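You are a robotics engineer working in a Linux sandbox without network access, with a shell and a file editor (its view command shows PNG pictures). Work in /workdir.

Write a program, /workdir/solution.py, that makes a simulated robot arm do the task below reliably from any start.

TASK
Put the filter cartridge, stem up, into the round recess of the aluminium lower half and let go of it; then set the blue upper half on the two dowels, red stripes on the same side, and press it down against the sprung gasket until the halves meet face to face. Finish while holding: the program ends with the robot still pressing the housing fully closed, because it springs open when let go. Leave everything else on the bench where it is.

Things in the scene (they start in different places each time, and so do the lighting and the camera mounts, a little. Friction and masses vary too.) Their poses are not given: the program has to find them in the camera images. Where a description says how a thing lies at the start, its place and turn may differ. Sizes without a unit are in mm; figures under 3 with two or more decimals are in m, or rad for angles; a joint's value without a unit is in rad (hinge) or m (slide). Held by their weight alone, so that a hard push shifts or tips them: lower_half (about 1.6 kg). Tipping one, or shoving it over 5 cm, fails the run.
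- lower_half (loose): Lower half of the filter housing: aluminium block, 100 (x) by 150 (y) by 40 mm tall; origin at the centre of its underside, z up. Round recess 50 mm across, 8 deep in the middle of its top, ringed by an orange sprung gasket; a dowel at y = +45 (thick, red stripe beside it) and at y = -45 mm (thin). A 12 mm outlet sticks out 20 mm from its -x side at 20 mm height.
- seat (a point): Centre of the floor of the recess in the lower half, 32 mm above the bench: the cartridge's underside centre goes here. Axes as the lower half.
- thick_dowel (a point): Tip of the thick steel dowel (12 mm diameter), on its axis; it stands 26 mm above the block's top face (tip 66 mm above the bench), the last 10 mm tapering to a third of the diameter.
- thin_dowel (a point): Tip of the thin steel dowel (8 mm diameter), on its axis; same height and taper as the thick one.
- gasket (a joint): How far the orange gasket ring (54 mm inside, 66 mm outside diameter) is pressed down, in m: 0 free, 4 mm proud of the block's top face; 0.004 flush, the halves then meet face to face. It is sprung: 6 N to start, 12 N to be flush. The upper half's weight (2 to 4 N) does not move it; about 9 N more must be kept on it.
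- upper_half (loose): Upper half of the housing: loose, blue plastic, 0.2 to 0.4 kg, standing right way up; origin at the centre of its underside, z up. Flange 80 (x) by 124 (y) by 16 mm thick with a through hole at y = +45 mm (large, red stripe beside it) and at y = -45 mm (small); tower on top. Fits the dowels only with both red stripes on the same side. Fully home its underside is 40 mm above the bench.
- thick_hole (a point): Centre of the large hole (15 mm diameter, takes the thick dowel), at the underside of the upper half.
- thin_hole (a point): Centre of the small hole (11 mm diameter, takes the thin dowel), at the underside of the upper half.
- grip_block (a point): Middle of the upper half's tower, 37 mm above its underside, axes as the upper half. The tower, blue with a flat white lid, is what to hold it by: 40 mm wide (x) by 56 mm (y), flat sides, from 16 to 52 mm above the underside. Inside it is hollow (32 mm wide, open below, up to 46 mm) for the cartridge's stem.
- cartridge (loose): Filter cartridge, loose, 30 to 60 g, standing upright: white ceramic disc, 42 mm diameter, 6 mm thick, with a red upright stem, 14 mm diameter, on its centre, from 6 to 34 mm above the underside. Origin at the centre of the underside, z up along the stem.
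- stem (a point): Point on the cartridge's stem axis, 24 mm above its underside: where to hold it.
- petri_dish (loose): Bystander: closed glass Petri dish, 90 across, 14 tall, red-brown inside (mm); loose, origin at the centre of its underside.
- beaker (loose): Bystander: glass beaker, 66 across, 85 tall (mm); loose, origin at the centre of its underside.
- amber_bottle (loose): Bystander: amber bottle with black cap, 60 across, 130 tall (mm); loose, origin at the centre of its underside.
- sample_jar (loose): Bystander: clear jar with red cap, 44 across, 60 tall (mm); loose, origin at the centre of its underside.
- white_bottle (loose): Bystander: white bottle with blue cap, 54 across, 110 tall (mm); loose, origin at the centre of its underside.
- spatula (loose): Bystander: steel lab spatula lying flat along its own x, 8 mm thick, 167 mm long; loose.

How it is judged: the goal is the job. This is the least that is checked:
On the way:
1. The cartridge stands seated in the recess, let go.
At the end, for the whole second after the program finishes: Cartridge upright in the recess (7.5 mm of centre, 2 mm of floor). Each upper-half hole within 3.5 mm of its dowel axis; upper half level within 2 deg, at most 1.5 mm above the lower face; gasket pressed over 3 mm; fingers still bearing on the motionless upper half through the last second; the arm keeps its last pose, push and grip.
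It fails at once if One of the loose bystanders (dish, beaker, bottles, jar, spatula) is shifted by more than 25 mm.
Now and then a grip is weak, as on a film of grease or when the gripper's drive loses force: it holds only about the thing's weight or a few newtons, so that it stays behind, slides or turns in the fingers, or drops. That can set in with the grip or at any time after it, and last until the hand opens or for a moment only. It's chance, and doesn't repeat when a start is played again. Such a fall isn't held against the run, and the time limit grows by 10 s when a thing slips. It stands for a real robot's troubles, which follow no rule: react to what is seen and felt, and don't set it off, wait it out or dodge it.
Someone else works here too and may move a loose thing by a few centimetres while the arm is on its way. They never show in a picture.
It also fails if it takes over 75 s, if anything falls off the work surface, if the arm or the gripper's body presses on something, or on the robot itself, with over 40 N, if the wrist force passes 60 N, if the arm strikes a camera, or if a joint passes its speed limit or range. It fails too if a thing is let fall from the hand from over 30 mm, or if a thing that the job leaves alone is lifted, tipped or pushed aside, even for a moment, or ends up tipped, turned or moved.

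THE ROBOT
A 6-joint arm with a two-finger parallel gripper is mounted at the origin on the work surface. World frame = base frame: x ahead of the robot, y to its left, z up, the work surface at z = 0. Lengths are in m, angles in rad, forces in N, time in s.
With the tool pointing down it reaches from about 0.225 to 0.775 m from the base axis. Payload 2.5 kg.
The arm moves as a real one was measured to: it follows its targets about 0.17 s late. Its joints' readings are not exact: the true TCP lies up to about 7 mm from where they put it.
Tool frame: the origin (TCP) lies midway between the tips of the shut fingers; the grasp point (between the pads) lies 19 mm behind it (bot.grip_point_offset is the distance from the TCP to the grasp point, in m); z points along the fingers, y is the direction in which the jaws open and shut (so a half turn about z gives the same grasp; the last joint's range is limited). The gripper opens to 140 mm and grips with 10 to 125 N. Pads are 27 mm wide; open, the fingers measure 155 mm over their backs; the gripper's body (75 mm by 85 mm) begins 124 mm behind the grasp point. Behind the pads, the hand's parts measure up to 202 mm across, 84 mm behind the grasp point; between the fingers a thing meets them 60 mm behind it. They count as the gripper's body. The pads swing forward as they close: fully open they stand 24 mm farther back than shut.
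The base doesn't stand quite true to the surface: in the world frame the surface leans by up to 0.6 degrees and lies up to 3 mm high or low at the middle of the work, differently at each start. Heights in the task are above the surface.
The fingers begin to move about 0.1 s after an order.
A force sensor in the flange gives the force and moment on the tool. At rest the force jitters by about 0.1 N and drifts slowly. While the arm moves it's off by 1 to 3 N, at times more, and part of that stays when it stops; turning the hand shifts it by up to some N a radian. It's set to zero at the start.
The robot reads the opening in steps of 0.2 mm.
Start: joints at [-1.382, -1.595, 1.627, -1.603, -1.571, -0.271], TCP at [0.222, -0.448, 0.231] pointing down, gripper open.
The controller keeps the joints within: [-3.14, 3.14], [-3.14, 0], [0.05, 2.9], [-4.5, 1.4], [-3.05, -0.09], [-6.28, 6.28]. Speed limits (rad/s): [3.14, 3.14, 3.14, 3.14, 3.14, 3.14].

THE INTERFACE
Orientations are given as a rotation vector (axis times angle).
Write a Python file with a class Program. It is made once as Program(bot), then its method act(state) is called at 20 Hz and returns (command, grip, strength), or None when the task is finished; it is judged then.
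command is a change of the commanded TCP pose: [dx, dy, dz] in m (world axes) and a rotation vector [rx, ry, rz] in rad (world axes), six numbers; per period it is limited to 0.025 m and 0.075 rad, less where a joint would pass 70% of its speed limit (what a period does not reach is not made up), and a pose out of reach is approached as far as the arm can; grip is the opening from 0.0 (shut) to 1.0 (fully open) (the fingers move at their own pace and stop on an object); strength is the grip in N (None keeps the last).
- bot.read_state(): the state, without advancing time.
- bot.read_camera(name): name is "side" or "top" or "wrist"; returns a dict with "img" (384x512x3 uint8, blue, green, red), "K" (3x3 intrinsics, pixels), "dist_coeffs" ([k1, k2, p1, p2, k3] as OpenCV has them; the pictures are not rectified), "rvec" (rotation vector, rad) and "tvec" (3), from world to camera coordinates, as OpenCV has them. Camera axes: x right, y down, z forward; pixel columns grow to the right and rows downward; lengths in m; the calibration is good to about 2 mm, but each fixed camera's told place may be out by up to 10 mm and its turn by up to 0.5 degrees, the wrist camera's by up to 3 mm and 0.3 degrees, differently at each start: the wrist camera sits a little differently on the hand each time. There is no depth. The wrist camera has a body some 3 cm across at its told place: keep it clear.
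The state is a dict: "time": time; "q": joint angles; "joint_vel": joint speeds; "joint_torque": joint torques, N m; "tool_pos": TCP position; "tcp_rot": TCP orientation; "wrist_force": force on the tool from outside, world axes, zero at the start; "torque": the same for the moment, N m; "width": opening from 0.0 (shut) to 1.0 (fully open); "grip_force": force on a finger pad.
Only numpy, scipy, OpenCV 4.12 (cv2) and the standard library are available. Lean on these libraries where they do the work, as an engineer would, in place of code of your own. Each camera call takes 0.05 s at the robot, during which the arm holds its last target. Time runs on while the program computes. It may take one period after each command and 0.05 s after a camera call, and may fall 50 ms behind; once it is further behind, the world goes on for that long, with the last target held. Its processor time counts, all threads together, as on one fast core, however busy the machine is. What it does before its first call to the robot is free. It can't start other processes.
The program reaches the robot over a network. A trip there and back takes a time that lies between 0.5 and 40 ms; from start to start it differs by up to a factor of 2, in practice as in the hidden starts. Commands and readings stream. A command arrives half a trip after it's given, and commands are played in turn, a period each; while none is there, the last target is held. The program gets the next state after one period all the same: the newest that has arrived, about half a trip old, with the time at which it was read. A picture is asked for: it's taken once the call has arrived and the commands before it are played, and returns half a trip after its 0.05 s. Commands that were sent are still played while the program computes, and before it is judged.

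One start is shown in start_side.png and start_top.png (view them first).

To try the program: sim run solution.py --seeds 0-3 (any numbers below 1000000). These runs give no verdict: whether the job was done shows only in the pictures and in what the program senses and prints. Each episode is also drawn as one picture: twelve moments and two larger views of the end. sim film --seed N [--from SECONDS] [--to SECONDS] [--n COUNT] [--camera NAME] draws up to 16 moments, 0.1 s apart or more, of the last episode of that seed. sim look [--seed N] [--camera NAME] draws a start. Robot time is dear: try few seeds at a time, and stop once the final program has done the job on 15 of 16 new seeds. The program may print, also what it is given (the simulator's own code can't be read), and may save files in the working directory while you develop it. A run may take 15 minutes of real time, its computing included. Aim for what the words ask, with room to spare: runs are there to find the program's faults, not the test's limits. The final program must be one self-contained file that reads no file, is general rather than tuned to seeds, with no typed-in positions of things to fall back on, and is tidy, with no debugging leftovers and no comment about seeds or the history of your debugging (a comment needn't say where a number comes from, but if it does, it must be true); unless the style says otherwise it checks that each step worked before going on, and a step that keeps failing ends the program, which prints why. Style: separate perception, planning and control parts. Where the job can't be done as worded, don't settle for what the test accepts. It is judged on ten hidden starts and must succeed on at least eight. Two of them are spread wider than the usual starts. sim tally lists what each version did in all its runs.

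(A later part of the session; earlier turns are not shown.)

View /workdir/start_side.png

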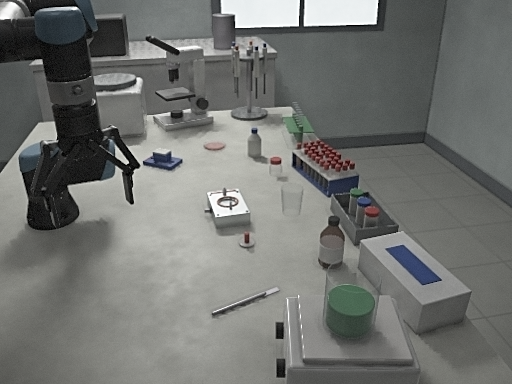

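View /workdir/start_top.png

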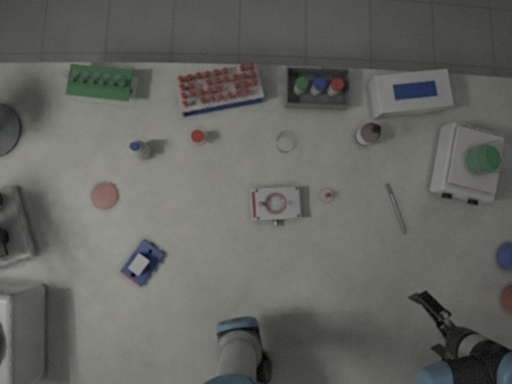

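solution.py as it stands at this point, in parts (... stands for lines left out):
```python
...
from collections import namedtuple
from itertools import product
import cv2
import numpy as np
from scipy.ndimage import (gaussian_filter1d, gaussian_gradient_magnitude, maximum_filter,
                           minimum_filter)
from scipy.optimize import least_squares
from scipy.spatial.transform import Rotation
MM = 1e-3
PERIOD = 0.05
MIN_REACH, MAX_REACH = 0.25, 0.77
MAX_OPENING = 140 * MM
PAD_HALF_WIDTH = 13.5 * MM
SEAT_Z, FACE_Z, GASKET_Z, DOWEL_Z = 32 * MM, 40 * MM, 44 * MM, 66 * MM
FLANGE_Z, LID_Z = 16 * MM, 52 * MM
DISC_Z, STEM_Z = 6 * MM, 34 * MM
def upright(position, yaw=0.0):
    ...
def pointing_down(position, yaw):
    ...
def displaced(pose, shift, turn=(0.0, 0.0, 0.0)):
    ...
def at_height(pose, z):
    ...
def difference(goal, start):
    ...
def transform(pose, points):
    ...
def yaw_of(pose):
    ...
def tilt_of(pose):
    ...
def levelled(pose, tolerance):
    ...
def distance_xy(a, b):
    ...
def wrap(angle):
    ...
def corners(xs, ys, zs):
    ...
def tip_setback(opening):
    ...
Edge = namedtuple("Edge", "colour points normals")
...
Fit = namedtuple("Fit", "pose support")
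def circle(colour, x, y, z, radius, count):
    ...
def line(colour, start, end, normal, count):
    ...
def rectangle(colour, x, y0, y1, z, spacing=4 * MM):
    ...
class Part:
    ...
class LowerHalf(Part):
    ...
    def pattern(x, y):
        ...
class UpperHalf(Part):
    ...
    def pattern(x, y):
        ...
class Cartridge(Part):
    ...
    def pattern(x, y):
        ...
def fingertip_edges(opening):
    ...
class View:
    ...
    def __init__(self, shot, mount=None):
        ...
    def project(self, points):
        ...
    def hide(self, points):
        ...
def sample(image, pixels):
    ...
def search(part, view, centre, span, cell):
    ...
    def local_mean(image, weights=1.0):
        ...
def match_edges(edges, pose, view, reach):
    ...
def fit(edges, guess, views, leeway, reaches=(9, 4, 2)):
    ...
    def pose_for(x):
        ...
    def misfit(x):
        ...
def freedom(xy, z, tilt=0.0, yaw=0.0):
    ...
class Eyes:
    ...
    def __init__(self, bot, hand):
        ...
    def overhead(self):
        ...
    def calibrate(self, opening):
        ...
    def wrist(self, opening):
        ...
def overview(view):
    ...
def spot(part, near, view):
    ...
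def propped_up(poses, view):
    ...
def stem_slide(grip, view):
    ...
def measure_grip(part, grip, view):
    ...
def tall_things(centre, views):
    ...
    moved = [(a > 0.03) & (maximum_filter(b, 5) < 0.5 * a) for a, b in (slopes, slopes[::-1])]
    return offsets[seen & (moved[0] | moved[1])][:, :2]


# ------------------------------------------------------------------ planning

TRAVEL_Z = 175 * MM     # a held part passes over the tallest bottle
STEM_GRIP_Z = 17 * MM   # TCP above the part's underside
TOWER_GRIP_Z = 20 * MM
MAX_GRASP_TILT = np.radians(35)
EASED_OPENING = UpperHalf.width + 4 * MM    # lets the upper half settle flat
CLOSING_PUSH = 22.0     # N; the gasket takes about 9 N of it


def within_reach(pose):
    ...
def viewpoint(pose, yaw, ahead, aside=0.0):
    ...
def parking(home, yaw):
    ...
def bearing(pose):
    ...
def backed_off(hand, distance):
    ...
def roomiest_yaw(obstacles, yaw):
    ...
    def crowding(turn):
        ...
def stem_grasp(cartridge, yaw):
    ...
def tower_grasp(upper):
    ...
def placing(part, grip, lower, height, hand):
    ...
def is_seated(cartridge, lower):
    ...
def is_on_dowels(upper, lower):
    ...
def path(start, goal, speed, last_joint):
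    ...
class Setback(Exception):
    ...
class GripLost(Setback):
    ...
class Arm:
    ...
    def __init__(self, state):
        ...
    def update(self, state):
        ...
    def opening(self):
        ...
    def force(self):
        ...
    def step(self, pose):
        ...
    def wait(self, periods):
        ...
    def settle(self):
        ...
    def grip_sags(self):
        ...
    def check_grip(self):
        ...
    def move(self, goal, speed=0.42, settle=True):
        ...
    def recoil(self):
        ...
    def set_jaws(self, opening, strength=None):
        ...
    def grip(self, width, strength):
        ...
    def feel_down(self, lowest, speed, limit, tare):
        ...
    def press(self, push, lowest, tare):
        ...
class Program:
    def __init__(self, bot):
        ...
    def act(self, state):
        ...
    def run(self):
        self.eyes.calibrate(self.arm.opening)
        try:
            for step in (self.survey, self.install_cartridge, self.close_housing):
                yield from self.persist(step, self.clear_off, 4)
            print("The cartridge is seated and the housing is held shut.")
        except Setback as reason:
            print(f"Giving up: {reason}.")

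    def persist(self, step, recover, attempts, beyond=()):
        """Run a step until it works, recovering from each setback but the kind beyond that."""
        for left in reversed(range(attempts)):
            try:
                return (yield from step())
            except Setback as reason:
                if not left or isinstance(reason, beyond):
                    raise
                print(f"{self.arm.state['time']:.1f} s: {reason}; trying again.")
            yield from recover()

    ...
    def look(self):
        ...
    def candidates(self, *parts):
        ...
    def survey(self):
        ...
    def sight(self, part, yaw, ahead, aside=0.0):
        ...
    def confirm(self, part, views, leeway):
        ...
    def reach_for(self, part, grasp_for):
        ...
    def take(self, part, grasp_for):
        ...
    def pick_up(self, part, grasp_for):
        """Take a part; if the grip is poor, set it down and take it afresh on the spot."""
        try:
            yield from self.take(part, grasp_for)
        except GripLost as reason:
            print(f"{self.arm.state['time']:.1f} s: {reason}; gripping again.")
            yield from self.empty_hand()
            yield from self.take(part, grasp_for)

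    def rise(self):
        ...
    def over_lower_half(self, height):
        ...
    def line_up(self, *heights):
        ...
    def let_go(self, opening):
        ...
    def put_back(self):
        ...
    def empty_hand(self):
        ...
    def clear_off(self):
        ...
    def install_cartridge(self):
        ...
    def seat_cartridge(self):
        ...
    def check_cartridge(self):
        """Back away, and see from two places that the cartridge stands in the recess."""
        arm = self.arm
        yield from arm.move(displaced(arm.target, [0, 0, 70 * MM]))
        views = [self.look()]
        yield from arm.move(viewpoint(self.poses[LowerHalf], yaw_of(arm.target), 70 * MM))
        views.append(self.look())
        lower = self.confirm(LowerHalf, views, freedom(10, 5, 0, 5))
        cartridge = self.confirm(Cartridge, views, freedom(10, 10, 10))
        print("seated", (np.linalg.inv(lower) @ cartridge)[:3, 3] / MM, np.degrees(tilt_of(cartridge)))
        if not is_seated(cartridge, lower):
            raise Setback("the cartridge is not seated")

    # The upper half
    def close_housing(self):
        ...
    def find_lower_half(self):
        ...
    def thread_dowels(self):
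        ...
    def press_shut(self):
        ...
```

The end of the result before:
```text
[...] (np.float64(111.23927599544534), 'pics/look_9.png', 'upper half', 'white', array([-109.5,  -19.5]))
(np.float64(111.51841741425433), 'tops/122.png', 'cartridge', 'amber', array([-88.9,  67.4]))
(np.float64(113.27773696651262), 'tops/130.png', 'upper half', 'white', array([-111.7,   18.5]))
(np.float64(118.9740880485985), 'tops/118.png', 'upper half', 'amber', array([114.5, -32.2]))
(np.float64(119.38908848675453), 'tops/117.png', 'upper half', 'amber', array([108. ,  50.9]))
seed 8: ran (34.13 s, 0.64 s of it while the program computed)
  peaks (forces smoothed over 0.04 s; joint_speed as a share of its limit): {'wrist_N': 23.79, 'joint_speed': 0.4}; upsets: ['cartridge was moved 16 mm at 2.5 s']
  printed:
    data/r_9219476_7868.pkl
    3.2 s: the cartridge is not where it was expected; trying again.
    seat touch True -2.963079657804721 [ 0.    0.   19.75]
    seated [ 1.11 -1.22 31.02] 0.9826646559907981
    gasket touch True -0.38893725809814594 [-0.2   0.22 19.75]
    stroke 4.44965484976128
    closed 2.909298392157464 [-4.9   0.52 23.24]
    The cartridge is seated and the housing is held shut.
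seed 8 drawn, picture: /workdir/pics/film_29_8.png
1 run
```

```bash
cd /workdir; python3 - <<'E'
import re
s=open('solution.py').read()
s=re.sub(r'        print\("(seat touch|seated|gasket touch|stroke|closed)".*\n','',s)
def rep(a,b):
    global s
    assert a in s,a
    s=s.replace(a,b)
rep("STEM_GRIP_Z = 17","STEM_GRIP_Z = 18")
rep('''            print("The cartridge is seated and the housing is held shut.")\n''','')
rep('''            raise Setback("the cartridge is not seated")
''','''            raise Setback("the cartridge is not seated")
        self.report(f"cartridge seated, {distance_xy(cartridge, lower) / MM:.1f} mm off centre")
''')
s+='''        self.report(f"holding the housing shut with {(arm.force - tare)[2]:.0f} N "
                    f"after a stroke of {stroke / MM:.1f} mm")
'''
rep('''print(f"Giving up: {reason}.")
''','''self.report(f"{reason}; giving up")

    def report(self, news):
        print(f"{self.arm.state['time']:.1f} s: {news}")
''')
rep('''print(f"{self.arm.state['time']:.1f} s: {reason}; trying again.")''','self.report(f"{reason}; trying again")')
rep('''print(f"{self.arm.state['time']:.1f} s: {reason}; gripping again.")''','self.report(f"{reason}; gripping again")')
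open('solution.py','w').write(s)
E
awk 'length>100{print FILENAME": "FNR}' solution.py; sed -n '175,520p' solution.py
```

```bash
cd /workdir; sed -n '520,$p' solution.py
```

```text
        return np.hypot(x, y) < 9 * MM


def fingertip_edges(opening):
    """The tips' inner and front edges, in the tool frame."""
    x, y, z = PAD_HALF_WIDTH, opening / 2, -tip_setback(opening)
    return [edge for s in (-1, 1) for edge in (
        line("dark", (-x, s * y, z), (x, s * y, z), (0, -s, 0), 12),
        line("dark", (x, s * y, z), (x, s * (y + 6 * MM), z), (1, 0, 0), 4))]


class View:
    """A picture, its camera's pose, its colour maps and a mask of what is not hidden."""

    def __init__(self, shot, mount=None):
        self.matrix = np.array(shot["K"], float)
        self.distortion = np.array(shot["dist_coeffs"], float).ravel()
        self.pose = np.linalg.inv(
            displaced(np.eye(4), np.ravel(shot["tvec"]), np.ravel(shot["rvec"])))
        self.hand = None if mount is None else self.pose @ np.linalg.inv(mount)
        image = shot["img"].astype(np.float32)
        grey = np.median(image[::8, ::8].reshape(-1, 3), axis=0)
        b, g, r = cv2.split(image / np.maximum(grey, 1))
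        red, blue, light = r - (g + b) / 2, b - (g + r) / 2, 0.3 * r + 0.6 * g + 0.1 * b
        self.maps = {"red": red, "not red": -red, "blue": blue, "light": light, "dark": -light}
        self.clear = np.zeros(light.shape, np.float32)
        self.clear[3:-3, 3:-3] = 1

    def project(self, points):
        local = (points - self.pose[:3, 3]) @ self.pose[:3, :3]
        depth = np.maximum(local[..., 2], 0.01)
        x, y = local[..., 0] / depth, local[..., 1] / depth
        k1, k2, p1, p2, k3 = self.distortion
        r2 = np.minimum(x * x + y * y, 2.0)
        gain = 1 + r2 * (k1 + r2 * (k2 + r2 * k3))
        u = x * gain + 2 * p1 * x * y + p2 * (r2 + 2 * x * x)
        v = y * gain + 2 * p2 * x * y + p1 * (r2 + 2 * y * y)
        return np.stack([u, v], -1) * self.matrix.diagonal()[:2] + self.matrix[:2, 2]

    def hide(self, points):
        """Mask the convex body with these corners."""
        hull = cv2.convexHull(np.rint(self.project(points)).astype(np.int32))
        cv2.fillConvexPoly(self.clear, hull, 0)
        cv2.polylines(self.clear, [hull], True, 0, 4)


def sample(image, pixels):
    grid = pixels.astype(np.float32).reshape(len(pixels), -1, 2)
    return cv2.remap(image, grid, None, cv2.INTER_LINEAR).reshape(pixels.shape[:-1])


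def search(part, view, centre, span, cell):
    """Likely poses, best first, of a part standing within span of centre, at its height.

    The view is redrawn as a plan, and the part's pattern is correlated with it at every turn.
    """
    ticks = np.arange(-span - part.radius, span + part.radius, cell)
    x, y = np.meshgrid(centre[0] + ticks, centre[1] + ticks)
    pixels = view.project(np.dstack([x, y, np.full_like(x, centre[2] + part.level)]))
    plan = sample(np.maximum(view.maps[part.colour], 0) * view.clear, pixels)
    half = int(part.radius / cell)
    u, v = np.meshgrid(*[np.arange(-half, half + 1) * cell] * 2)
    window = np.hypot(u, v) <= part.radius

    def local_mean(image, weights=1.0):
        kernel = (weights * window / window.sum()).astype(np.float32)
        return cv2.filter2D(image, -1, kernel, borderType=cv2.BORDER_CONSTANT)

    spread = np.sqrt(local_mean(plan ** 2) - local_mean(plan) ** 2 + 0.02 ** 2)
    yaws = np.linspace(-np.pi, np.pi, part.turns, endpoint=False)
    scores = []
    for c, s in zip(np.cos(yaws), np.sin(yaws)):
        pattern = part.pattern(c * u + s * v, c * v - s * u).astype(np.float32)
        pattern = cv2.GaussianBlur(pattern, None, 3 * MM / cell)
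        scores.append(local_mean(plan, (pattern - pattern[window].mean()) / pattern[window].std()))
    scores = np.array(scores)
    best = scores.max(axis=0) / spread * ((np.hypot(x, y) < MAX_REACH + 20 * MM) & (x > 0.1))
    poses = []
    while len(poses) < 8 and best.max() > 0.25:
        i, j = np.unravel_index(best.argmax(), best.shape)
        poses.append(upright([x[i, j], y[i, j], centre[2]], yaws[scores[:, i, j].argmax()]))
        best[np.hypot(x - x[i, j], y - y[i, j]) < 1.5 * part.radius] = 0
    return poses


def match_edges(edges, pose, view, reach):
    """Look for the edges within reach pixels of where the pose puts them.

    Returns the points that were found, their normals and places in the picture,
    and how many points were looked for.
    """
    points = np.vstack([edge.points for edge in edges])
    outside = points + 0.5 * MM * np.vstack([edge.normals for edge in edges])
    colours = np.concatenate([[edge.colour] * len(edge.points) for edge in edges])
    pixels = view.project(transform(pose, points))
    normals = view.project(transform(pose, outside)) - pixels
    normals /= np.linalg.norm(normals, axis=1, keepdims=True) + 1e-9
    steps = np.arange(-reach - 2, reach + 2.25, 0.5)
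    rays = pixels[:, None] + steps[:, None] * normals[:, None]
    profiles = np.zeros(rays.shape[:2])
    for colour in set(colours):
        profiles[colours == colour] = sample(view.maps[colour], rays[colours == colour])
    fall = -gaussian_filter1d(profiles, 1.5, axis=1, order=1, mode="nearest")
    peak = 4 + (fall * (sample(view.clear, rays) > 0.99))[:, 4:-4].argmax(axis=1)
    before, top, after = (fall[np.arange(len(peak)), peak + k] for k in (-1, 0, 1))
    offset = steps[peak] + 0.25 * (after - before) / np.maximum(2 * top - before - after, 1e-9)
    visible = sample(view.clear, pixels) > 0.99
    found = visible & (top > 0.012) & (top >= np.maximum(before, after))
    places = pixels + offset[:, None] * normals
    return points[found], normals[found], places[found], visible.sum()


def fit(edges, guess, views, leeway, reaches=(9, 4, 2)):
    """Fit the edges' pose to the views; leeway says how far it may be from the guess."""
    def pose_for(x):
        return displaced(guess, *np.split(x * leeway, 2))

    def misfit(x):
        pose = pose_for(x)
        return np.concatenate(
            [np.sum((view.project(transform(pose, points)) - places) * normals, axis=1)
             for view, (points, normals, places, _) in zip(views, matches)] + [0.3 * x])

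    x = np.zeros(6)
    for reach in reaches:
        matches = [match_edges(edges, pose_for(x), view, reach) for view in views]
        x = least_squares(misfit, x, loss="soft_l1", f_scale=0.15 * reach, ftol=1e-4,
                          max_nfev=15).x
    errors = np.split(abs(misfit(x)), np.cumsum([len(match[0]) for match in matches]))
    return Fit(pose_for(x), min(np.sum(error < 1.2) / max(match[3], 8)
                                for error, match in zip(errors, matches)))


def freedom(xy, z, tilt=0.0, yaw=0.0):
    """How far a pose may be from its guess: mm for the shifts, degrees for the turns."""
    return np.r_[np.array([xy, xy, z]) * MM, np.radians([tilt, tilt, yaw])] + 1e-7


class Eyes:
    """The cameras. To be made while the hand stands still at the given pose."""

    def __init__(self, bot, hand):
        self.bot = bot
        self.mount = np.linalg.inv(hand) @ View(bot.read_camera("wrist")).pose
        self.mount_error = None

    def overhead(self):
        return View(self.bot.read_camera("top"))

    def calibrate(self, opening):
        """Find, once, how the wrist camera sits on the hand from where it sees the fingertips."""
        if self.mount_error is not None:
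            return
        view = View(self.bot.read_camera("wrist"), self.mount)
        tips = fit(fingertip_edges(opening), view.hand, [view], freedom(3, 2))
        error = (np.linalg.inv(view.hand) @ tips.pose)[:3, 3]
        if tips.support > 0.9 and abs(error).max() < 6 * MM:
            self.mount_error = error

    def wrist(self, opening):
        """A wrist picture with the mount's error taken out and the fingers masked."""
        view = View(self.bot.read_camera("wrist"), self.mount)
        if self.mount_error is not None:
            view.pose[:3, 3] -= view.hand[:3, :3] @ self.mount_error
        pad = corners((-13.5, 13.5), (0, 7), (-68, 0))
        links = np.vstack([corners((-18, 18), (-3, 20), (-62,)),
                           corners((-14, 14), (0, 38), (-62,)),
                           corners((-22, 22), (-25, 55), (-150,))])
        for side in (-1, 1):
            for body in (pad, links):
                points = (body * MM + [0, opening / 2, -tip_setback(opening)]) * [1, side, 1]
                view.hide(transform(view.hand, points))
        return view


def overview(view):
    """Likely poses of each part, best first, in an overhead picture."""
    poses = {part: search(part, view, [MAX_REACH, 0, 0], 0.7, 3.5 * MM)
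             for part in (LowerHalf, UpperHalf, Cartridge)}
    halves = poses[LowerHalf][:1] + poses[UpperHalf][:1]
    # A red dot on one of the halves is more likely a piece of its stripe than the stem.
    poses[Cartridge].sort(key=lambda dot: any(distance_xy(dot, half) < 82 * MM for half in halves))
    return poses


def spot(part, near, view):
    """Find a part in a wrist picture: standing at any turn or, failing that, propped up."""
    candidates = search(part, view, near[:3, 3], 140 * MM, 2.5 * MM)[:5]
    guesses = [[pose @ upright([0, 0, 0], turn) for turn in part.lookalike_turns]
               for pose in candidates]
    trials = [(group, freedom(20, 8, 0, 15)) for group in guesses]
    if guesses and part is not LowerHalf:
        trials.append((propped_up(guesses[0], view), freedom(20, 10, 15, 15)))
    for group, leeway in trials:
        best = max((fit(part.edges, pose, [view], leeway) for pose in group),
                   key=lambda found: found.support)
        if best.support > part.good_support:
            return best.pose
    return None


def propped_up(poses, view):
    """Raised and leaning poses that look much like the standing ones in this view."""
    for pose in poses:
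        ray = view.pose[:3, 3] - pose[:3, 3]
        for lift in (20 * MM, 50 * MM):
            for lean in ((0, 0, 0), (0.35, 0, 0), (-0.35, 0, 0), (0, 0.4, 0), (0, -0.4, 0)):
                yield displaced(pose, ray * lift / ray[2], pose[:3, :3] @ lean)


def stem_slide(grip, view):
    """How far the held cartridge has slid, from the far rim of its shaded stem top."""
    rim = circle(None, *transform(grip, np.array([0, 0, STEM_Z])), Cartridge.width / 2, 36)
    far = rim.normals[:, 0] < -0.85
    slides = np.arange(-6, 18, 0.25) * MM
    points = rim.points[far] + slides[:, None, None] * [0, 0, 1]
    inside, outside = (
        sample(view.maps["light"], view.project(transform(view.hand, points + gap))).mean(axis=1)
        for gap in (-MM * rim.normals[far], MM * rim.normals[far]))
    return slides[np.argmax((outside - inside) / (inside + 0.5))]


def measure_grip(part, grip, view):
    """The held part's pose in the hand, given the one it was grasped in; None if not seen."""
    if part is Cartridge:
        return displaced(grip, [0, 0, stem_slide(grip, view)])
    for slide, swing in product((0, 12 * MM, 22 * MM), (0, 0.3, -0.3)):
        guess = view.hand @ displaced(grip, [25 * MM * swing, 0, slide], [0, swing, 0])
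        found = fit(part.edges, guess, [view], freedom(3, 8, 4, 2), (7, 3, 2))
        measured = np.linalg.inv(view.hand) @ levelled(found.pose, 4)
        if found.support > 0.7 and measured[2, 3] > grip[2, 3] - 6 * MM:
            return measured
    return None


def tall_things(centre, views):
    """Offsets from centre of edges that shift against its level between two views."""
    ticks = np.arange(-160, 161, 2) * MM
    offsets = np.dstack([*np.meshgrid(ticks, ticks), np.zeros((len(ticks),) * 2)])
    slopes, seen = [], np.linalg.norm(offsets, axis=2) > 28 * MM
    for view in views:
        pixels = view.project(centre + offsets)
        slopes.append(gaussian_gradient_magnitude(sample(view.maps["light"], pixels), 1))
        seen &= minimum_filter(sample(view.clear, pixels), 9) > 0.99
    moved = [(a > 0.03) & (maximum_filter(b, 5) < 0.5 * a) for a, b in (slopes, slopes[::-1])]
    return offsets[seen & (moved[0] | moved[1])][:, :2]


# ------------------------------------------------------------------ planning

TRAVEL_Z = 175 * MM     # a held part passes over the tallest bottle
STEM_GRIP_Z = 18 * MM   # TCP above the part's underside
TOWER_GRIP_Z = 20 * MM
MAX_GRASP_TILT = np.radians(35)
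EASED_OPENING = UpperHalf.width + 4 * MM    # lets the upper half settle flat
CLOSING_PUSH = 22.0     # N; the gasket takes about 9 N of it


def within_reach(pose):
    radius = np.linalg.norm(pose[:2, 3])
    out = pose.copy()
    out[:2, 3] *= np.clip(radius, MIN_REACH, MAX_REACH) / radius
    return out


def viewpoint(pose, yaw, ahead, aside=0.0):
    """Hand pose at travel height that has the part so far along its x and y axes."""
    above = pointing_down([*pose[:2, 3], TRAVEL_Z], yaw)
    return within_reach(above @ upright([-ahead, -aside, 0]))


def parking(home, yaw):
    """Hand pose a little behind the starting one, out of the overhead camera's way."""
    return pointing_down(transform(upright([0, 0, 0], -0.25), home[:3, 3]), yaw)


def bearing(pose):
    return np.arctan2(pose[1, 3], pose[0, 3])


def backed_off(hand, distance):
    return hand @ upright([0, 0, -distance])


def roomiest_yaw(obstacles, yaw):
    """The yaw near the given one that keeps the hand's wide sides off the obstacles."""
    def crowding(turn):
        x, y = (obstacles @ upright([0, 0, 0], yaw + turn)[:2, :2]).T
        return np.sum(np.exp(-(x / (45 * MM)) ** 2 - (y / (110 * MM)) ** 4)) + 10 * abs(turn)

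    return yaw + min(np.radians(np.arange(-90, 91, 15)), key=crowding)


def stem_grasp(cartridge, yaw):
    pose = levelled(cartridge, 5)
    return pose @ pointing_down([0, 0, STEM_GRIP_Z], yaw - yaw_of(pose))


def tower_grasp(upper):
    """Across the tower's width, the camera over the plain end, where it can see past it."""
    return levelled(upper, 5) @ pointing_down([0, 0, TOWER_GRIP_Z], -np.pi / 2)


def placing(part, grip, lower, height, hand):
    """Hand pose that holds the part square over the lower half, its underside at height."""
    yaw = yaw_of(hand @ grip) if part is Cartridge else yaw_of(lower)
    return upright(lower[:3, 3] + [0, 0, height], yaw) @ np.linalg.inv(grip)


def is_seated(cartridge, lower):
    height = cartridge[2, 3] - lower[2, 3] - SEAT_Z
    return (distance_xy(cartridge, lower) < 5.5 * MM and abs(height) < 5 * MM
            and tilt_of(cartridge) < np.radians(6))


def is_on_dowels(upper, lower):
    height = upper[2, 3] - lower[2, 3] - GASKET_Z
    return (distance_xy(upper, lower) < 4 * MM and abs(height) < 8 * MM
            and abs(wrap(yaw_of(upper) - yaw_of(lower))) < np.radians(5))


def path(start, goal, speed, last_joint):
    """Hand poses, one a period, on a smooth line that keeps off the base and joint limits."""
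    spin = wrap(yaw_of(goal) - yaw_of(start))
    if abs(last_joint + bearing(goal) - bearing(start) - spin) > 5.9:
        spin -= 2 * np.pi * np.sign(spin)
    shift, lean = np.split(difference(displaced(goal, 0, [0, 0, -spin]), start), 2)
    length, angle = np.linalg.norm(shift), abs(spin) + np.linalg.norm(lean)
    duration = max(1.6 * length / speed, 2.0 * np.sqrt(length), 1.2 * angle, np.sqrt(angle), 0.1)
    nearest = min(0.35, np.linalg.norm(start[:2, 3]), np.linalg.norm(goal[:2, 3]))
    for phase in np.linspace(0, np.pi, int(np.ceil(duration / PERIOD)) + 1)[1:]:
        share = (1 - np.cos(phase)) / 2
        pose = displaced(displaced(start, share * shift, share * lean), 0, [0, 0, share * spin])
        pose[:2, 3] *= max(1.0, nearest / np.linalg.norm(pose[:2, 3]))
        yield pose


# ------------------------------------------------------------------- control

class Setback(Exception):
    """A step did not work; the message says why."""


class GripLost(Setback):
    """The part is no longer properly in the hand."""
```

```text


class Arm:
    """Motions, written as generators that yield one pose change a period."""

    def __init__(self, state):
        self.update(state)
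        self.target = self.pose
        self.jaws, self.strength = MAX_OPENING, 40.0
        self.held_width = None

    def update(self, state):
        self.state = state
        self.pose = displaced(np.eye(4), state["tool_pos"], state["tcp_rot"])

    @property
    def opening(self):
        return self.state["width"] * MAX_OPENING

    @property
    def force(self):
        return np.array(self.state["wrist_force"])

    def step(self, pose):
        command, self.target = difference(pose, self.target), pose
        yield command

    def wait(self, periods):
        """Hold the target; returns the mean force meanwhile."""
        total = np.zeros(3)
        for _ in range(periods):
            yield from self.step(self.target)
            total += self.force
        return total / periods

    def settle(self):
        yield from self.wait(4)
        for _ in range(12):
            if np.abs(self.state["joint_vel"]).max() < 0.012:
                break
            yield from self.wait(1)

    @property
    def grip_sags(self):
        return self.state["grip_force"] < 0.75 * self.strength

    def check_grip(self):
        if self.held_width is not None and self.opening < self.held_width - 6 * MM:
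            raise GripLost("the part slipped out of the fingers")

    def move(self, goal, speed=0.42, settle=True):
        """Move through free space, stopping on a knock or when the held part is lost."""
        for _ in range(3):
            usual = self.force
            for pose in path(self.target, goal, speed, self.state["q"][5]):
                yield from self.step(pose)
                self.check_grip()
                if np.linalg.norm(self.force) > np.linalg.norm(usual) + 18:
                    yield from self.recoil()
                    raise Setback("the hand knocked against something")
            if not settle:
                return
            yield from self.settle()
            miss = abs(difference(goal, self.pose))
            if miss[:3].max() < 1.5 * MM and miss[3:].max() < 0.006:
                return
            yield from self.wait(3)
            self.target = self.pose
        raise Setback("a pose is out of the arm's reach")

    def recoil(self):
        """Bring the target back to where the lagging arm is."""
        start, change = self.target, difference(self.pose, self.target)
        count = int(max(np.linalg.norm(change[:3]) / 0.02, np.linalg.norm(change[3:]) / 0.06)) + 1
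        for share in np.arange(1, count + 1) / count:
            yield from self.step(displaced(start, *np.split(share * change, 2)))

    def set_jaws(self, opening, strength=None):
        """Move the fingers and wait until they stand still."""
        self.jaws, self.strength, self.held_width = opening, strength or self.strength, None
        yield from self.wait(4)
        for _ in range(25):
            before = self.opening
            yield from self.wait(2)
            if abs(self.opening - before) < 0.3 * MM:
                break

    def grip(self, width, strength):
        yield from self.set_jaws(0.0, strength)
        if abs(self.opening - width) > 4.5 * MM:
            raise Setback(f"the fingers shut to {self.opening / MM:.0f} mm, not {width / MM:.0f}")
        self.held_width = self.opening

    def feel_down(self, lowest, speed, limit, tare):
        """Sink, giving way to side forces, until pushed back by limit N. True on contact."""
        overrun = 0
        while overrun < 4:
            force = self.force - tare
            if force[2] > limit:
                yield from self.step(at_height(self.target, self.pose[2, 3]))
                return True
            side = force[:2] - np.clip(force[:2], -2.5, 2.5)
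            drop = min(speed * PERIOD, max(0.0, self.target[2, 3] - lowest))
            overrun += drop < 1e-6
            yield from self.step(displaced(self.target, [*np.clip(side, -6, 6) * 0.03 * MM, -drop]))
            self.check_grip()
        return False

    def press(self, push, lowest, tare):
        """Push down until the force stays near push N with the hand at rest."""
        steady = 0
        for _ in range(160):
            shortfall = push - (self.force - tare)[2]
            steady = steady + 1 if abs(shortfall) < 3 else 0
            if steady >= 6:
                return
            if self.target[2, 3] < lowest:
                break
            drop = np.clip(0.008 * shortfall, -0.2, 0.2) * MM
            yield from self.step(displaced(self.target, [0, 0, -drop]))
        raise Setback("the push on the upper half did not build up")


# ---------------------------------------------------------------------- task

class Program:
    def __init__(self, bot):
        self.arm = Arm(bot.read_state())
        self.eyes = Eyes(bot, self.arm.pose)
        self.home = self.arm.pose
        self.poses = {}             # where each part was last known to stand
        self.held = None            # the part in the hand,
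        self.grip = None            # its pose in the hand now
        self.first_grip = None      # and when it was taken,
        self.taken_at = None        # and the hand's pose then
        self.script = self.run()

    def act(self, state):
        self.arm.update(state)
        command = next(self.script, None)
        if command is None:
            return None
        return command, self.arm.jaws / MAX_OPENING, self.arm.strength

    def run(self):
        self.eyes.calibrate(self.arm.opening)
        try:
            for step in (self.survey, self.install_cartridge, self.close_housing):
                yield from self.persist(step, self.clear_off, 4)
        except Setback as reason:
            self.report(f"{reason}; giving up")

    def report(self, news):
        print(f"{self.arm.state['time']:.1f} s: {news}")

    def persist(self, step, recover, attempts, beyond=()):
        """Run a step until it works, recovering from each setback but the kind beyond that."""
        for left in reversed(range(attempts)):
            try:
                return (yield from step())
            except Setback as reason:
                if not left or isinstance(reason, beyond):
                    raise
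                self.report(f"{reason}; trying again")
            yield from recover()

    # Finding the parts

    def look(self):
        """A wrist picture. A held part is measured in it, and then masked."""
        view = self.eyes.wrist(self.arm.opening)
        if self.held:
            self.arm.check_grip()
            grip = measure_grip(self.held, self.first_grip, view)
            if grip is None:
                raise GripLost(f"the {self.held.name} is not where it should be in the hand")
            self.grip = grip
            for body in self.held.bodies:
                view.hide(transform(view.hand @ grip, body))
        return view

    def candidates(self, *parts):
        """Rough poses of the parts from the overhead camera, with the arm out of its way."""
        if distance_xy(self.arm.target, self.home) > MM:
            yield from self.arm.move(parking(self.home, yaw_of(self.arm.target)))
        poses = overview(self.eyes.overhead())
        for part in parts:
            if not poses[part]:
                raise Setback(f"the {part.name} is not to be seen within reach")
        return {part: poses[part][:3] for part in parts}

    def survey(self):
        found = yield from self.candidates(LowerHalf, UpperHalf, Cartridge)
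        self.poses = {part: poses[0] for part, poses in found.items()}

    def sight(self, part, yaw, ahead, aside=0.0):
        """Go and find a part with the wrist camera; returns the picture it was found in."""
        for lost in (False, True):
            places = (yield from self.candidates(part))[part] if lost else [self.poses[part]]
            for place in places:
                yield from self.arm.move(viewpoint(place, yaw, ahead, aside))
                if not self.held:
                    self.eyes.calibrate(self.arm.opening)
                view = self.look()
                pose = spot(part, place, view)
                if pose is not None:
                    self.poses[part] = pose
                    return view
        raise Setback(f"the {part.name} was not found standing anywhere")

    def confirm(self, part, views, leeway):
        """Refine a part's pose, making sure that it is still there."""
        found = fit(part.edges, self.poses[part], views, leeway)
        shift = abs(difference(found.pose, self.poses[part])[:3])
        if found.support <= part.good_support or np.any(shift > 2 * leeway[:3] + 3 * MM):
            raise Setback(f"the {part.name} is not where it was expected")
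        self.poses[part] = found.pose
        return found.pose

    # Handling a part

    def reach_for(self, part, grasp_for):
        """Bring the open fingers around a part, after a last look from just above it."""
        arm = self.arm
        if tilt_of(self.poses[part]) > MAX_GRASP_TILT:
            raise Setback(f"the {part.name} leans too far to be grasped")
        yield from arm.move(backed_off(grasp_for(self.poses[part]), 45 * MM))
        pose = self.confirm(part, [self.look()], freedom(10, 0.3, 3, 10))
        yield from arm.move(grasp_for(pose), speed=0.1)

    def take(self, part, grasp_for):
        """Grasp a part and lift it, checking that it comes along firmly held."""
        arm = self.arm
        yield from self.reach_for(part, grasp_for)
        yield from arm.grip(part.width, part.strength)
        self.held, self.taken_at = part, arm.target
        self.grip = self.first_grip = np.linalg.inv(arm.target) @ levelled(self.poses[part], 5)
        self.look()
        before = self.grip
        yield from arm.move(displaced(arm.target, [0, 0, 12 * MM]))
        self.look()
        if np.linalg.norm(difference(self.grip, before)[:3]) > 4 * MM:
            raise GripLost(f"the {part.name} slid in the fingers")
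        for command in self.rise():
            if arm.grip_sags:
                raise GripLost(f"the grip on the {part.name} went weak")
            yield command

    def pick_up(self, part, grasp_for):
        """Take a part; if the grip is poor, set it down and take it afresh on the spot."""
        try:
            yield from self.take(part, grasp_for)
        except GripLost as reason:
            self.report(f"{reason}; gripping again")
            yield from self.empty_hand()
            yield from self.take(part, grasp_for)

    def rise(self):
        arm = self.arm
        yield from arm.move(at_height(arm.target, max(TRAVEL_Z, arm.target[2, 3])), settle=False)

    def over_lower_half(self, height):
        return placing(self.held, self.grip, self.poses[LowerHalf], height, self.arm.target)

    def line_up(self, *heights):
        """Lower the held part by stages, each planned from a picture of it and the lower half."""
        for height in heights:
            self.confirm(LowerHalf, [self.look()], freedom(4, 0, 0, 3))
            yield from self.arm.move(self.over_lower_half(height), speed=0.25)

    def let_go(self, opening):
        self.poses[self.held], self.held = self.arm.pose @ self.grip, None
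        yield from self.arm.set_jaws(opening)

    def put_back(self):
        """Set the held part down where it was taken."""
        arm = self.arm
        arm.check_grip()
        if distance_xy(arm.target, self.taken_at) > 5 * MM:
            yield from self.rise()
            yield from arm.move(at_height(self.taken_at, TRAVEL_Z), settle=False)
        hang = self.held.top - self.first_grip[2, 3]    # the most that it can have slid
        if arm.target[2, 3] > self.taken_at[2, 3] + hang:
            yield from arm.move(displaced(self.taken_at, [0, 0, hang]))
        tare = yield from arm.wait(3)
        yield from arm.feel_down(self.taken_at[2, 3], 16 * MM, 6, tare)

    def empty_hand(self):
        """Put a held part back or, if it has fallen, note where; then open the fingers."""
        arm, part = self.arm, self.held
        if part:
            try:
                yield from self.put_back()
            except GripLost:
                if distance_xy(arm.pose, self.taken_at) > 5 * MM:
                    self.poses[part] = upright([*arm.pose[:2, 3], 0])
            self.held = None
        if arm.jaws == 0:
            yield from arm.set_jaws(part.opening if part else arm.opening + 16 * MM)

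    def clear_off(self):
        yield from self.empty_hand()
        yield from self.rise()

    # The cartridge

    def install_cartridge(self):
        arm = self.arm
        arm.jaws = Cartridge.opening
        yaw = bearing(self.poses[Cartridge])
        views = [(yield from self.sight(Cartridge, yaw, 85 * MM))]
        yield from arm.move(viewpoint(self.poses[Cartridge], yaw, 0))
        views.append(self.look())
        cartridge = self.confirm(Cartridge, views, freedom(20, 30, 10))
        if distance_xy(cartridge, self.poses[LowerHalf]) < 25 * MM:
            if is_seated(cartridge, self.confirm(LowerHalf, views, freedom(10, 8, 0, 5))):
                return
        yaw = roomiest_yaw(tall_things(cartridge[:3, 3], views), yaw)
        yield from arm.move(viewpoint(cartridge, yaw, 0), settle=False)
        yield from self.pick_up(Cartridge, lambda pose: stem_grasp(pose, yaw))
        yield from self.persist(self.seat_cartridge, self.rise, 2, beyond=GripLost)
        yield from self.let_go(Cartridge.width + 12 * MM)
        yield from self.check_cartridge()

    def seat_cartridge(self):
        arm = self.arm
        yield from self.sight(LowerHalf, bearing(self.poses[LowerHalf]), 105 * MM)
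        yield from arm.move(self.over_lower_half(DOWEL_Z + 25 * MM))
        yield from self.line_up(GASKET_Z + 8 * MM)
        self.confirm(LowerHalf, [self.look()], freedom(4, 0, 0, 3))
        seated = self.over_lower_half(SEAT_Z)
        if distance_xy(seated, arm.target) > 2.5 * MM:
            raise Setback("the cartridge is not over the recess")
        tare = yield from arm.wait(3)
        touched = yield from arm.feel_down(seated[2, 3] - 5 * MM, 12 * MM, 3, tare)
        if touched and arm.pose[2, 3] > seated[2, 3] + 6 * MM:
            raise Setback("the cartridge caught on the rim of the recess")

    def check_cartridge(self):
        """Back away, and see from two places that the cartridge stands in the recess."""
        arm = self.arm
        yield from arm.move(displaced(arm.target, [0, 0, 70 * MM]))
        views = [self.look()]
        yield from arm.move(viewpoint(self.poses[LowerHalf], yaw_of(arm.target), 70 * MM))
        views.append(self.look())
        lower = self.confirm(LowerHalf, views, freedom(10, 5, 0, 5))
        cartridge = self.confirm(Cartridge, views, freedom(10, 10, 10))
        if not is_seated(cartridge, lower):
            raise Setback("the cartridge is not seated")
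        self.report(f"cartridge seated, {distance_xy(cartridge, lower) / MM:.1f} mm off centre")

    # The upper half

    def close_housing(self):
        arm = self.arm
        arm.jaws = UpperHalf.opening
        yield from self.sight(UpperHalf, yaw_of(arm.target), 60 * MM)
        yield from arm.move(at_height(tower_grasp(self.poses[UpperHalf]), TRAVEL_Z), settle=False)
        if is_on_dowels(self.poses[UpperHalf], self.poses[LowerHalf]):
            yield from self.reach_for(UpperHalf, tower_grasp)
            yield from arm.set_jaws(EASED_OPENING)
        else:
            yield from self.pick_up(UpperHalf, tower_grasp)
            yield from self.persist(self.thread_dowels, self.find_lower_half, 3, beyond=GripLost)
            yield from self.let_go(EASED_OPENING)
        yield from self.press_shut()

    def find_lower_half(self):
        """Look for the lower half past the held upper half, from the base's side."""
        yield from self.rise()
        hand = self.arm.target
        outward = np.copysign(125 * MM, hand[:2, 1] @ hand[:2, 3])
        yield from self.sight(LowerHalf, yaw_of(hand), 40 * MM, outward)

    def thread_dowels(self):
        arm = self.arm
        yield from arm.move(at_height(self.over_lower_half(0), TRAVEL_Z))
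        yield from self.line_up(DOWEL_Z + 16 * MM, DOWEL_Z + 4 * MM)
        resting = self.over_lower_half(GASKET_Z)[2, 3]
        tare = yield from arm.wait(3)
        touched = yield from arm.feel_down(resting - 3 * MM, 14 * MM, 6, tare)
        if touched and arm.pose[2, 3] > resting + 6 * MM:
            raise Setback("the upper half caught on a dowel")

    def press_shut(self):
        """Press with the fingertips on the flange, so that the push needs no friction."""
        arm = self.arm
        shut = self.poses[LowerHalf][2, 3] + FACE_Z + FLANGE_Z - tip_setback(UpperHalf.width)
        yield from arm.move(pointing_down(arm.target[:3, 3] + [0, 0, 2 * MM], yaw_of(arm.target)))
        tare = yield from arm.wait(4)
        free = arm.pose[2, 3]
        for command in arm.feel_down(shut - 8 * MM, 8 * MM, 14, tare):
            yield command
            if (arm.force - tare)[2] < 2.5:
                free = arm.pose[2, 3]
        stroke = free - arm.pose[2, 3]
        if stroke < 3 * MM:
            raise Setback(f"the gasket gave by only {stroke / MM:.1f} mm")
        yield from arm.grip(UpperHalf.width, 25)
        yield from arm.press(CLOSING_PUSH, shut - 12 * MM, tare)
        if abs(arm.pose[2, 3] - shut) > 6 * MM:
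            raise Setback("the upper half stopped at the wrong height")
        self.report(f"holding the housing shut with {(arm.force - tare)[2]:.0f} N "
                    f"after a stroke of {stroke / MM:.1f} mm")
```

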